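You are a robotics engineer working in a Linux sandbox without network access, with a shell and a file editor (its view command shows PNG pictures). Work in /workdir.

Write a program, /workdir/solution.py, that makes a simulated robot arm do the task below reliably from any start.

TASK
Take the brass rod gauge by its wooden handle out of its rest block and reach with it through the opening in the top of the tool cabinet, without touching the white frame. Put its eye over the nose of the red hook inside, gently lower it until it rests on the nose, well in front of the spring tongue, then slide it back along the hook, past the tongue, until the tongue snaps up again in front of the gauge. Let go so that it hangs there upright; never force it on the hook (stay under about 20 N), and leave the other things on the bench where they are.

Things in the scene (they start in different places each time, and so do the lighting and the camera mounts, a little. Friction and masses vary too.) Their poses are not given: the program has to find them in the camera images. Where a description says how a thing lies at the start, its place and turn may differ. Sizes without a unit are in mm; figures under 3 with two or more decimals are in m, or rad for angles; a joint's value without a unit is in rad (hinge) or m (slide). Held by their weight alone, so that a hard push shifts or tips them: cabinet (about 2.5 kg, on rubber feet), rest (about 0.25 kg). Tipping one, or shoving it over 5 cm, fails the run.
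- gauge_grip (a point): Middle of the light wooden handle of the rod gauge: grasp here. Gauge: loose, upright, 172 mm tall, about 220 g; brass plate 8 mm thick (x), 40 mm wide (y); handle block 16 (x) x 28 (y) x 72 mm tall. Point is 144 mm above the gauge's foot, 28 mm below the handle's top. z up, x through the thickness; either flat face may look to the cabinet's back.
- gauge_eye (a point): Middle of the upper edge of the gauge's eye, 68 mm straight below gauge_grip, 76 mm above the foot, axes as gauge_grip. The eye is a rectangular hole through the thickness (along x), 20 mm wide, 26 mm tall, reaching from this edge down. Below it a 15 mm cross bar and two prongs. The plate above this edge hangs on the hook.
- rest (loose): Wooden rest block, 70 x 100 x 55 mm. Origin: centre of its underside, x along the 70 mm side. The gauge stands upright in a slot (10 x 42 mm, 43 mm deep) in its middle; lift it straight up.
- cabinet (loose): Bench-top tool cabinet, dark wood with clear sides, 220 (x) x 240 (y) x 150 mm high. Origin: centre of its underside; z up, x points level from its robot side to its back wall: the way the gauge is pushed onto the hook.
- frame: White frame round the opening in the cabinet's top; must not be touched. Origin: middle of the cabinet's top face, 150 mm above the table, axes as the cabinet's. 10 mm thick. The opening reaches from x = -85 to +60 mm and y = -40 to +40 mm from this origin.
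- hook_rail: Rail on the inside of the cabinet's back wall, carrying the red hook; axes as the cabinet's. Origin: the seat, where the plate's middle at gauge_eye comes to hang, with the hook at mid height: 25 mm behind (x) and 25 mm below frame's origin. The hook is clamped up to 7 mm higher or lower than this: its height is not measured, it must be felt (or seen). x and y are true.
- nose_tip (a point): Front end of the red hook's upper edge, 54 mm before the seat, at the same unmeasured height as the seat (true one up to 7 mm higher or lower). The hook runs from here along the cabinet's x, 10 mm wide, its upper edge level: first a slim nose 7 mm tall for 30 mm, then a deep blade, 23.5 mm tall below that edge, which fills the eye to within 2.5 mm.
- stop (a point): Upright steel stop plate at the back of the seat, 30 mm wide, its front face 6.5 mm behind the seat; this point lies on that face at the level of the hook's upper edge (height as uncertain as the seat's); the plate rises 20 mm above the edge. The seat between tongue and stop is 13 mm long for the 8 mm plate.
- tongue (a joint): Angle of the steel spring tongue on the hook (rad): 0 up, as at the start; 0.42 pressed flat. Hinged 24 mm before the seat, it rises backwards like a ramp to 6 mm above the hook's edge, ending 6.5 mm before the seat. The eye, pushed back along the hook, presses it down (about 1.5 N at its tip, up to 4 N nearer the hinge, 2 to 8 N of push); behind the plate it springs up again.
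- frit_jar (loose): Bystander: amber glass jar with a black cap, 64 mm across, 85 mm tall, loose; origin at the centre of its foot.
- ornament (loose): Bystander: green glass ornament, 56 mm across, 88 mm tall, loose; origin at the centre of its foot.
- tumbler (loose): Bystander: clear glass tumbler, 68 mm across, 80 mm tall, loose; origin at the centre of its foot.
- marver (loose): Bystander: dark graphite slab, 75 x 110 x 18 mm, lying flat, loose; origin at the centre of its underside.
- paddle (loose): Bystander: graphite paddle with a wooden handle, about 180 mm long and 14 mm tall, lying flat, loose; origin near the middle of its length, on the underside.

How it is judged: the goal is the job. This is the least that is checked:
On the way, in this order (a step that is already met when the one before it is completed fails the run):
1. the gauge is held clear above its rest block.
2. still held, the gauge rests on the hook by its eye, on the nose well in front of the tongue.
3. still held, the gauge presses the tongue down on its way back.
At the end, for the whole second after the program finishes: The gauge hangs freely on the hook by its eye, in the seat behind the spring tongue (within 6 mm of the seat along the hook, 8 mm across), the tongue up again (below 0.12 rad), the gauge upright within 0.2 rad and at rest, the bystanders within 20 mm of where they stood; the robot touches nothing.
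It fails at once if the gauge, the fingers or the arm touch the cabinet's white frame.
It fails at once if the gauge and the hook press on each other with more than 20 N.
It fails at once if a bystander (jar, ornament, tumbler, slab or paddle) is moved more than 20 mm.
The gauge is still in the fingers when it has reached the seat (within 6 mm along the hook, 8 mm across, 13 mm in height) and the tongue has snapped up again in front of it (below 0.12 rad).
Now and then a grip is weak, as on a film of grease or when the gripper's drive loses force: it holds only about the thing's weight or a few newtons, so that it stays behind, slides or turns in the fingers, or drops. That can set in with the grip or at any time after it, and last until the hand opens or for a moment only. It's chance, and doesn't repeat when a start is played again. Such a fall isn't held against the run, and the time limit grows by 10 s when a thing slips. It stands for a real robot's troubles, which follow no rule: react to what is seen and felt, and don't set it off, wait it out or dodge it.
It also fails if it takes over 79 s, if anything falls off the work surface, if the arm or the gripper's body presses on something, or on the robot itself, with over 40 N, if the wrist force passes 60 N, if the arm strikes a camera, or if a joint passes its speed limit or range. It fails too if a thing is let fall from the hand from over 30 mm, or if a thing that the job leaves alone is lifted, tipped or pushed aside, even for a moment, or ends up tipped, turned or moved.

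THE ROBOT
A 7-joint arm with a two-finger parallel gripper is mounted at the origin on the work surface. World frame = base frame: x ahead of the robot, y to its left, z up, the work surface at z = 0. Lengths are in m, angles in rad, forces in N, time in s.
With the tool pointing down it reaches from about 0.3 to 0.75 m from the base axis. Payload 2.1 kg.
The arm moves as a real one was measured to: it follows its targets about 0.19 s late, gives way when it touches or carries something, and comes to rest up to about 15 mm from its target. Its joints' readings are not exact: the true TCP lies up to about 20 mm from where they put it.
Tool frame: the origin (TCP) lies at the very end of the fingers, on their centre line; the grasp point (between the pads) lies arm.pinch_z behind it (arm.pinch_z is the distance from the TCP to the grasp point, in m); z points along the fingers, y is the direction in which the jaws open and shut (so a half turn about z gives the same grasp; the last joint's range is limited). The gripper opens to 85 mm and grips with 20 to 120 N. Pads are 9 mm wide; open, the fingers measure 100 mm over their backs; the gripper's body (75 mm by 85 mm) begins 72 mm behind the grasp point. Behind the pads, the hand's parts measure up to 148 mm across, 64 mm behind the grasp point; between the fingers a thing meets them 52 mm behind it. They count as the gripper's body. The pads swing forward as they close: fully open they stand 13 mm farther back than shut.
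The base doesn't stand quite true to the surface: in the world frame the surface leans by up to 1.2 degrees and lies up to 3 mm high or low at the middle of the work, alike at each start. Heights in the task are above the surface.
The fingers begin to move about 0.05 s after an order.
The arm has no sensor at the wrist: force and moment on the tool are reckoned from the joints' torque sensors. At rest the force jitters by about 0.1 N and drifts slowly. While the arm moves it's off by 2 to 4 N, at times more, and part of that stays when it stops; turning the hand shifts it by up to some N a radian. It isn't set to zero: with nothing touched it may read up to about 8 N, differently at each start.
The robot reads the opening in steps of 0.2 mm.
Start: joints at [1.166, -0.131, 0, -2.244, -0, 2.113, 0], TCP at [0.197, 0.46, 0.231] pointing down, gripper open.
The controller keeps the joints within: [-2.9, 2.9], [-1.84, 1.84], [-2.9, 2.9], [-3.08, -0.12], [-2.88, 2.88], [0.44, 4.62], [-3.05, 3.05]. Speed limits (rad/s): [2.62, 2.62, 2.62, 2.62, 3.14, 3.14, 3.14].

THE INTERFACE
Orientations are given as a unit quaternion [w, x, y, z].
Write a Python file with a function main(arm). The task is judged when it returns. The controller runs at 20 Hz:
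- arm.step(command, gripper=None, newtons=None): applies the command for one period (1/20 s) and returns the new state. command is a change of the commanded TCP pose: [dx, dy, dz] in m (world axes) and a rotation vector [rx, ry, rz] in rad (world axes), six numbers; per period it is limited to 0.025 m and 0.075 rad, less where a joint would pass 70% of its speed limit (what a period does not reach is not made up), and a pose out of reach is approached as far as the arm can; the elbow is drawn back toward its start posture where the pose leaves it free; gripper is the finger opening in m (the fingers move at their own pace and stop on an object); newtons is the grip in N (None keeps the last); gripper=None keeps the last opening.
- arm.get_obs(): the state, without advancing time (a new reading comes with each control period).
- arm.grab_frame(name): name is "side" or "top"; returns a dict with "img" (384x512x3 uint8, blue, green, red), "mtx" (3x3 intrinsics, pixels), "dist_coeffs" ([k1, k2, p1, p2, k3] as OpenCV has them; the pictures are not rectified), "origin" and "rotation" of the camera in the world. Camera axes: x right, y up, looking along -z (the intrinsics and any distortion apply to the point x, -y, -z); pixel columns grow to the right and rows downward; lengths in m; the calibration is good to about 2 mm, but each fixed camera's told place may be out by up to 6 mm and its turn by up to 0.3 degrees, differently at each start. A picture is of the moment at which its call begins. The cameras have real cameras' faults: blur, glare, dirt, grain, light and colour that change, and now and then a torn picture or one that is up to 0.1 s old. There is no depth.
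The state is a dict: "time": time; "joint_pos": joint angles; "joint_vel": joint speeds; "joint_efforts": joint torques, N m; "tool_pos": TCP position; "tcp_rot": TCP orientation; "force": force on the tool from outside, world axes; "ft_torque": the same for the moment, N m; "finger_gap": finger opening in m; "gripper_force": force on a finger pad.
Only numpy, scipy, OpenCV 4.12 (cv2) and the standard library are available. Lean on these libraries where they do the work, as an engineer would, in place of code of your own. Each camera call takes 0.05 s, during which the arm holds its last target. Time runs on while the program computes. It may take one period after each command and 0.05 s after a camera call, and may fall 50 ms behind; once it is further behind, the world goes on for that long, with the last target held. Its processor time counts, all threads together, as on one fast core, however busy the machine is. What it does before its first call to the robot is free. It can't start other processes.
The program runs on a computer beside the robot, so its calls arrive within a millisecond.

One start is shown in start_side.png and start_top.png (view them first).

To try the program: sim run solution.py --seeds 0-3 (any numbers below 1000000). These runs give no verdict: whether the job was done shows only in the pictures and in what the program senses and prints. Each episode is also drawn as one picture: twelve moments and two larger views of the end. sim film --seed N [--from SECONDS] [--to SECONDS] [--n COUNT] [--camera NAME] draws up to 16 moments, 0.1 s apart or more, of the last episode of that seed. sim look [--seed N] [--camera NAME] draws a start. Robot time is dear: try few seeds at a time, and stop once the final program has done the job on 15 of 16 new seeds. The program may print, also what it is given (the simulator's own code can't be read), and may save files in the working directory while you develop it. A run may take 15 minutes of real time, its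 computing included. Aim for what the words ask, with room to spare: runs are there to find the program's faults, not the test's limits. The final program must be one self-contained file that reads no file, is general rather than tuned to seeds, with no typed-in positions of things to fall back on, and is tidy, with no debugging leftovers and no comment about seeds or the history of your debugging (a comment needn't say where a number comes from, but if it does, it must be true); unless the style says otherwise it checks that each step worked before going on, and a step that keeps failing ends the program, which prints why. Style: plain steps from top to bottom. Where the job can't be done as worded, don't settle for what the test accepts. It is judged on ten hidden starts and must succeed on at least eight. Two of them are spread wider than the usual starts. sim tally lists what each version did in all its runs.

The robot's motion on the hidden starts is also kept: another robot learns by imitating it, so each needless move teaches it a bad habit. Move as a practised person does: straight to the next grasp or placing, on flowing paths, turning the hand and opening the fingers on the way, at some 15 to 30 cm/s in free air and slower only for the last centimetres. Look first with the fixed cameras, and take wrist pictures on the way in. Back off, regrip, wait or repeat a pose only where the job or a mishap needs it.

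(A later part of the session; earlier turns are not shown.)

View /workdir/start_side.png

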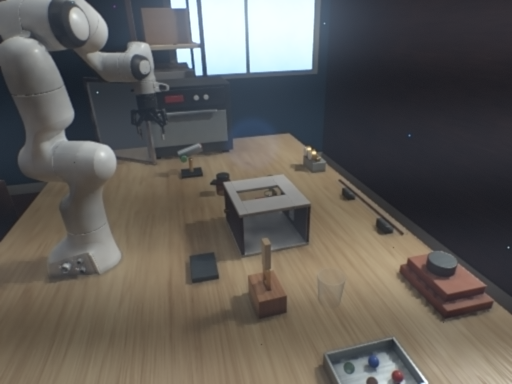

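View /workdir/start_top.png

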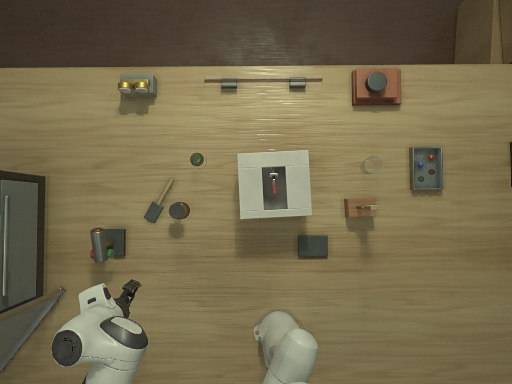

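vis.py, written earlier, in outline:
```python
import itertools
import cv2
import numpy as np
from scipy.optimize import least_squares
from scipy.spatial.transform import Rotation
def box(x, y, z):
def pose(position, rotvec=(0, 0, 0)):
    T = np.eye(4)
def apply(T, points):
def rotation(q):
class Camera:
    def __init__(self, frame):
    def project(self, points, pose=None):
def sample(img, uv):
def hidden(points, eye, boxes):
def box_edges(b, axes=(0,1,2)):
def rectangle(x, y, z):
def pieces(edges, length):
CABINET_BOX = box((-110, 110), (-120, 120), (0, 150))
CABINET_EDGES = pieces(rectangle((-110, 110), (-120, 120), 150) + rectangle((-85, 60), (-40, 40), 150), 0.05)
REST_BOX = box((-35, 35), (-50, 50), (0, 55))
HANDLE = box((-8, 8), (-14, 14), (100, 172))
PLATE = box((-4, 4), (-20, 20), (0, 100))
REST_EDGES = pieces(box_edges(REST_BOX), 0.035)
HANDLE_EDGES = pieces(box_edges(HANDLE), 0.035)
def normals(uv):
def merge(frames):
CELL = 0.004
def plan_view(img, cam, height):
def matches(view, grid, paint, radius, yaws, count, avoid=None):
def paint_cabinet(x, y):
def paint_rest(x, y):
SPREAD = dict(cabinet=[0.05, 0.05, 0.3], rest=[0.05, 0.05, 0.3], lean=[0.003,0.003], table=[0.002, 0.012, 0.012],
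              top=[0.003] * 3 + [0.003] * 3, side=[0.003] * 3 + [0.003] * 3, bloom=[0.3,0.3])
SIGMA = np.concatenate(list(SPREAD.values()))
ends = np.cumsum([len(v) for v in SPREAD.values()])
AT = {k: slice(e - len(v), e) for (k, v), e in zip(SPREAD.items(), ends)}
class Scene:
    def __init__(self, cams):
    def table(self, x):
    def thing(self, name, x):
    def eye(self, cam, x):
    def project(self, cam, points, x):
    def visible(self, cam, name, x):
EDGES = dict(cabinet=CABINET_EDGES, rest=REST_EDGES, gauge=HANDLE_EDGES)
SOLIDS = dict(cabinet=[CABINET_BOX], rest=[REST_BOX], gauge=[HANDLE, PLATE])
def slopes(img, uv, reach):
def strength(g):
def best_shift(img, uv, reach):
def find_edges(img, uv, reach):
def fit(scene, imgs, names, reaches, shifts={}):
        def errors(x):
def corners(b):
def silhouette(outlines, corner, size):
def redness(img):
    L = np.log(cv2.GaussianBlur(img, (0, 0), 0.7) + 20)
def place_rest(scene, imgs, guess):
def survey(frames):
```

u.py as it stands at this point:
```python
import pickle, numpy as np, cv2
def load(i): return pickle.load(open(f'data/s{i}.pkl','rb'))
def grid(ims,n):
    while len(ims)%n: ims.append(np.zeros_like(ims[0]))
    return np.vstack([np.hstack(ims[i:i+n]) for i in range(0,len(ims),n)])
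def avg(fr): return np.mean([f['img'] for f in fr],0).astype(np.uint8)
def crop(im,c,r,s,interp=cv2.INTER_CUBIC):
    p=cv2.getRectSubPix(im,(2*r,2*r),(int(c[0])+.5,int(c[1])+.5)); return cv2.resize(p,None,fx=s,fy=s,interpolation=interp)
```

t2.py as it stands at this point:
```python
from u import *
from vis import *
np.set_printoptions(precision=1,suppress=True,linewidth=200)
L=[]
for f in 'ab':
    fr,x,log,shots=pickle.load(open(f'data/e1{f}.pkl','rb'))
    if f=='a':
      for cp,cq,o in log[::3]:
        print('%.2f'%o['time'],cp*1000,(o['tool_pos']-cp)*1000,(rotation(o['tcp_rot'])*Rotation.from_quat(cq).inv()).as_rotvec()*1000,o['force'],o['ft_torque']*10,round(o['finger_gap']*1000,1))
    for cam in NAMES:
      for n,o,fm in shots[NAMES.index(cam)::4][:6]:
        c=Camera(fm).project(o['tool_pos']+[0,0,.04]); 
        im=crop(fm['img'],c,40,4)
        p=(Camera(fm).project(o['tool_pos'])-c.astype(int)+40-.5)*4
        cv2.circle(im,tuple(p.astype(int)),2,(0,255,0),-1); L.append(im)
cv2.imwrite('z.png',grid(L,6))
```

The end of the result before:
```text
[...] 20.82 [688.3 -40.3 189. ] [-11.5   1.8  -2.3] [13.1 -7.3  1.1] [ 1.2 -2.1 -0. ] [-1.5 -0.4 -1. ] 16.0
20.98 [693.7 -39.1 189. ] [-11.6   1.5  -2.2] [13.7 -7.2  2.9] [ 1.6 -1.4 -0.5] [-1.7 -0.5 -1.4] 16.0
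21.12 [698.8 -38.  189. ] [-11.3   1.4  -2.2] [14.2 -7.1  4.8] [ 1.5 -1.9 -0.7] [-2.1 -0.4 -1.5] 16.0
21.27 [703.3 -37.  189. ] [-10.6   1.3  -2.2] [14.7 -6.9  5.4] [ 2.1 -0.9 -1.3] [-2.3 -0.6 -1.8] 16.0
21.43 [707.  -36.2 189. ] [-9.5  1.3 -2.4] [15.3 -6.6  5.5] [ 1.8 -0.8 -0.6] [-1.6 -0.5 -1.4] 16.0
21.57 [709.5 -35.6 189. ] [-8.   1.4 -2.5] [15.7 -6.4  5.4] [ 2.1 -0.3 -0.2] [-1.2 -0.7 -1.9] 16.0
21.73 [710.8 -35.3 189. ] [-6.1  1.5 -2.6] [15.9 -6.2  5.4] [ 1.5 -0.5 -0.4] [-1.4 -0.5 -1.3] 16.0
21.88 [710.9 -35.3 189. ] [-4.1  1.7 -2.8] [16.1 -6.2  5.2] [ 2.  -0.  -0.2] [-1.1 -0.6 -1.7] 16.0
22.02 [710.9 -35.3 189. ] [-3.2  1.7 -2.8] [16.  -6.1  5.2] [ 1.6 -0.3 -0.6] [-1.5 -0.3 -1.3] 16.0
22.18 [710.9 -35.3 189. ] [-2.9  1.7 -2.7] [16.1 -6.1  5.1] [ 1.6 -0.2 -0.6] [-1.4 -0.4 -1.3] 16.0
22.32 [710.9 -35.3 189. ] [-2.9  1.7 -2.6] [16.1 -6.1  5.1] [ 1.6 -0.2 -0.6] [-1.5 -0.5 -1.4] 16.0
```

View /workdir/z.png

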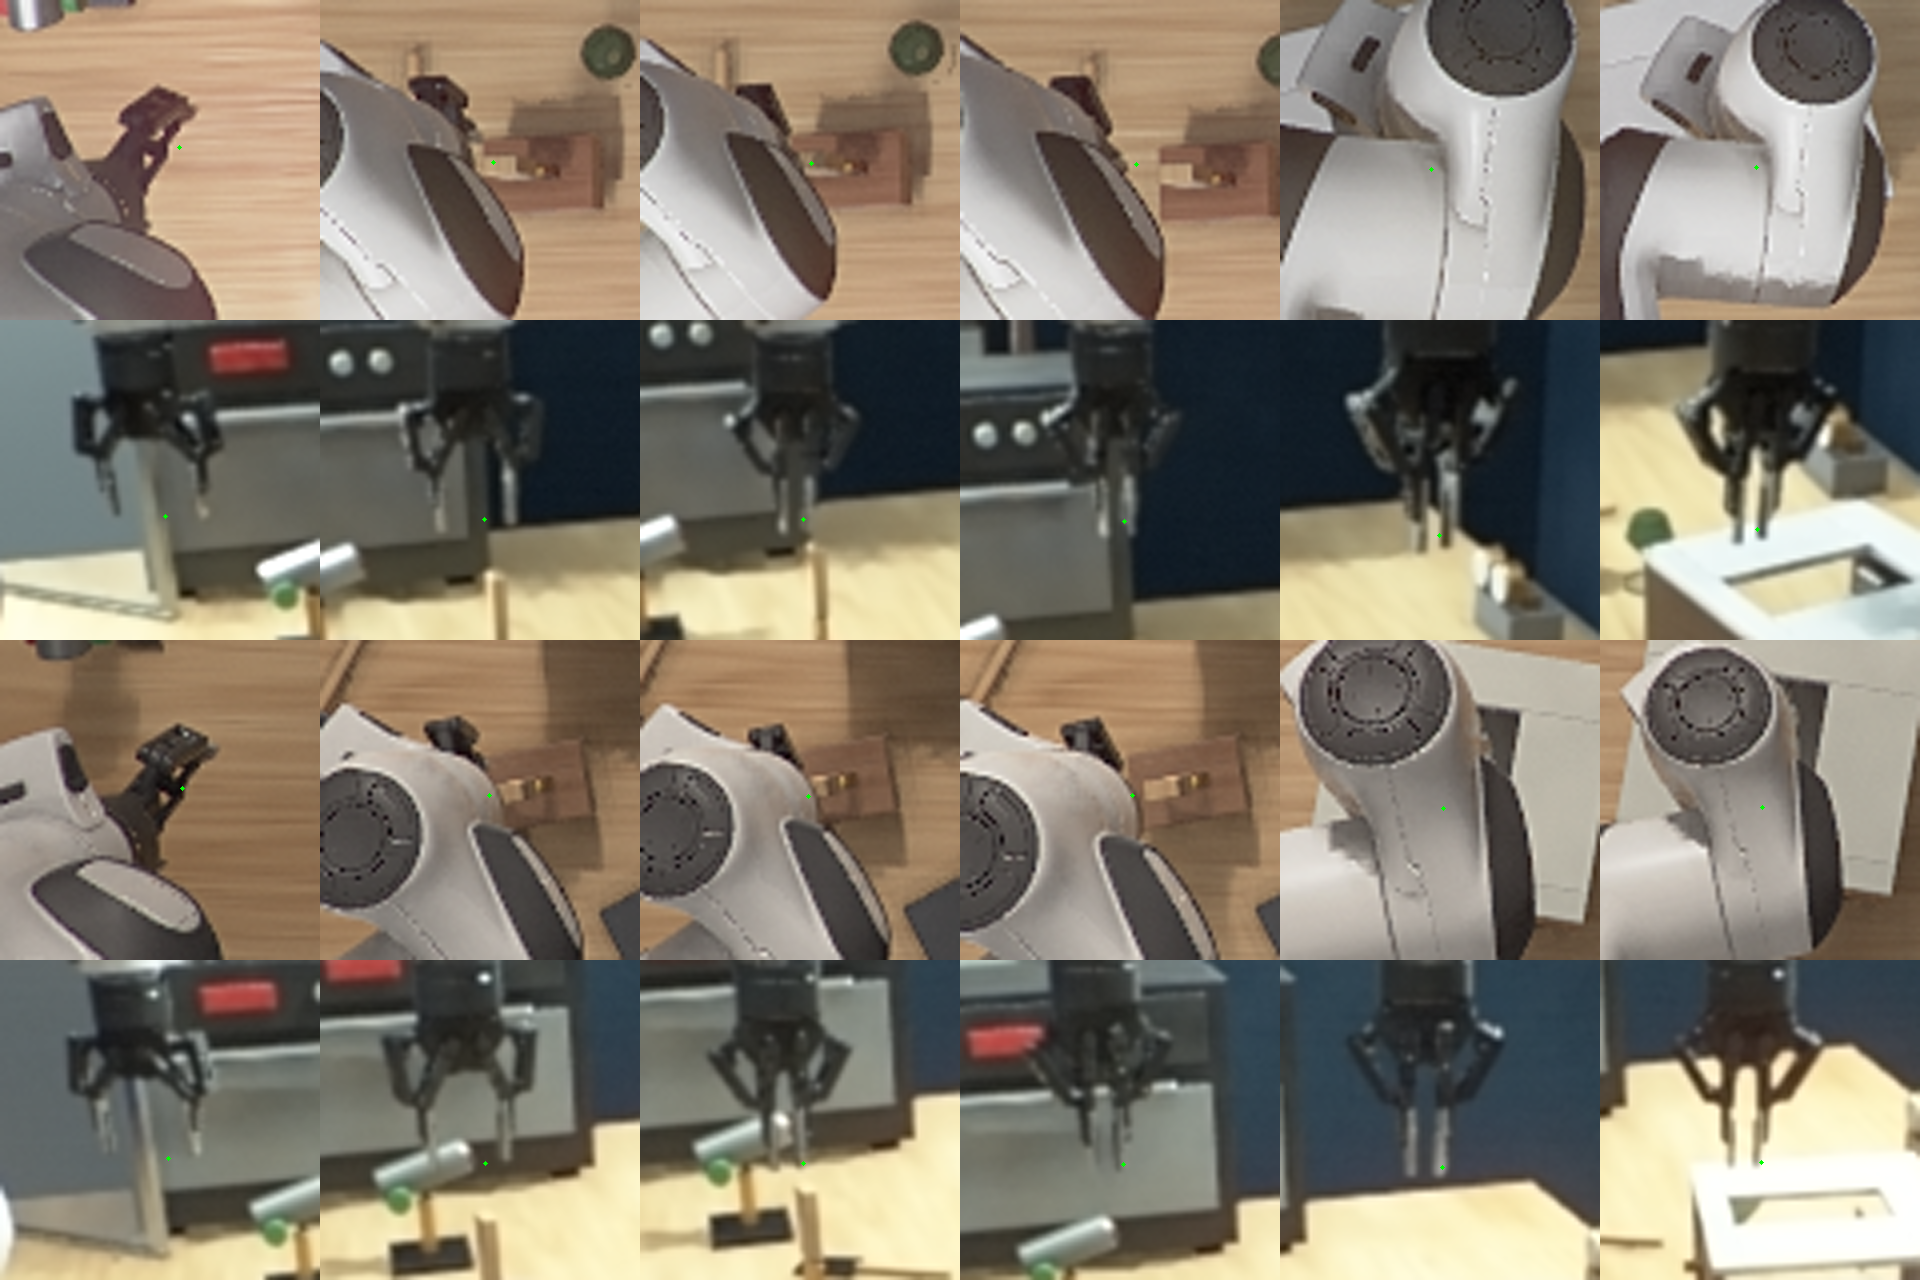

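```bash
cd /workdir; cat > hand.py <<'E'
from vis import *
DH = [(0, 0.333, 0), (0, 0, -1), (0, 0.316, 1), (0.0825, 0, 1), (-0.0825, 0.384, -1), (0, 0, 1), (0.088, 0, 1)]
def joint_frames(q):
    T, out = np.eye(4), []
    for (a, d, twist), angle in zip(DH, q):
        T = T @ pose((a, 0, 0), (twist * np.pi / 2, 0, 0)) @ pose((0, 0, d), (0, 0, angle))
        out.append(T)
    return np.array(out)
def reading(o):
    return pose(o["tool_pos"], rotation(o["tcp_rot"]).as_rotvec())

def link(p,q,r,w):
    a=np.arange(8)*np.pi/4
    ring=r*np.c_[np.cos(a),np.sin(a)]
    yz=np.vstack([np.add(p,ring),np.add(q,ring)])
    return np.array([(s*w,y,z) for s in(-1,1) for y,z in yz])
def hand_parts(gap):
    half=gap*500
    dy=37-(42.7-half); dz=np.sqrt(57.5**2-dy**2)
    th=np.arctan2(dz,dy)-np.arctan2(44,37)
    A=np.array([30.6,54.9]); B=A+np.array([[np.cos(th),-np.sin(th)],[np.sin(th),np.cos(th)]])@[31.5,-3.8]
    C=np.array([13.2,60.9]); D=C+[dy,dz]; E=D+[18,-6.5]
    finger=[link(A,B,6,10),link(B,E,6,13),link(C,D,5.5,19),link(D,E,6,11),link(D,D+[0,9],5,9)]
    pad=[corners(box((-4.5,4.5),(half,half+8),(D[1]+7,D[1]+44.5)))*1000]
    a=np.arange(20)*np.pi/10
    body=[np.array([(37.5*np.cos(t),37.5*np.sin(t),z) for t in a for z in(-8,32)]),link((-31,55),(31,55),11,20),corners(box((-25,25),(-30,30),(30,72)))*1000]
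    f=lambda P:[(p-[0,0,162.4])/1000 for p in P]
    return f(body+finger+[p*[1,-1,1] for p in finger]),f(pad+[p*[1,-1,1] for p in pad])
E
cat > t2.py <<'E'
from u import *
from hand import *
np.set_printoptions(precision=4,suppress=True,linewidth=200)
L=[]
for f in 'ab':
    fr,x,log,shots=pickle.load(open(f'data/e1{f}.pkl','rb'))
    for cp,cq,o in log[::150]: print((np.linalg.inv(joint_frames(o['joint_pos'])[-1])@reading(o))[:3].ravel())
    for k in (0,2,5):
        n,o,fm=shots[1::4][k]
        cam=Camera(fm);T=reading(o)
        c=cam.project(o['tool_pos']+[0,0,.08]); 
        im=crop(fm['img'],c,40,6); im=(255*(im/255)**.6).astype(np.uint8)
        d,p=hand_parts(o['finger_gap'])
        s=silhouette([cam.project(apply(T,q)) for q in d+p],c.astype(int)-39.5,(80,80))
        L+=[im,cv2.cvtColor(cv2.resize((255-s*255).astype(np.uint8),None,fx=6,fy=6,interpolation=cv2.INTER_CUBIC),8)]
cv2.imwrite('z.png',grid(L,4))
E
python3 t2.py
```

View /workdir/z.png

View /workdir/pics/film_18_7.png

```text
[ 1.     -0.      0.      0.      0.      1.     -0.     -0.     -0.      0.      1.      0.2984]
[ 1.      0.      0.      0.      0.      1.     -0.      0.     -0.      0.      1.      0.2984]
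[ 1.     -0.      0.      0.      0.      1.      0.      0.     -0.     -0.      1.      0.2984]
[ 1.      0.      0.      0.      0.      1.     -0.     -0.     -0.      0.      1.      0.2984]
[ 1.      0.      0.      0.     -0.      1.     -0.     -0.     -0.      0.      1.      0.2984]
[ 1.      0.      0.      0.      0.      1.     -0.     -0.     -0.      0.      1.      0.2984]
```

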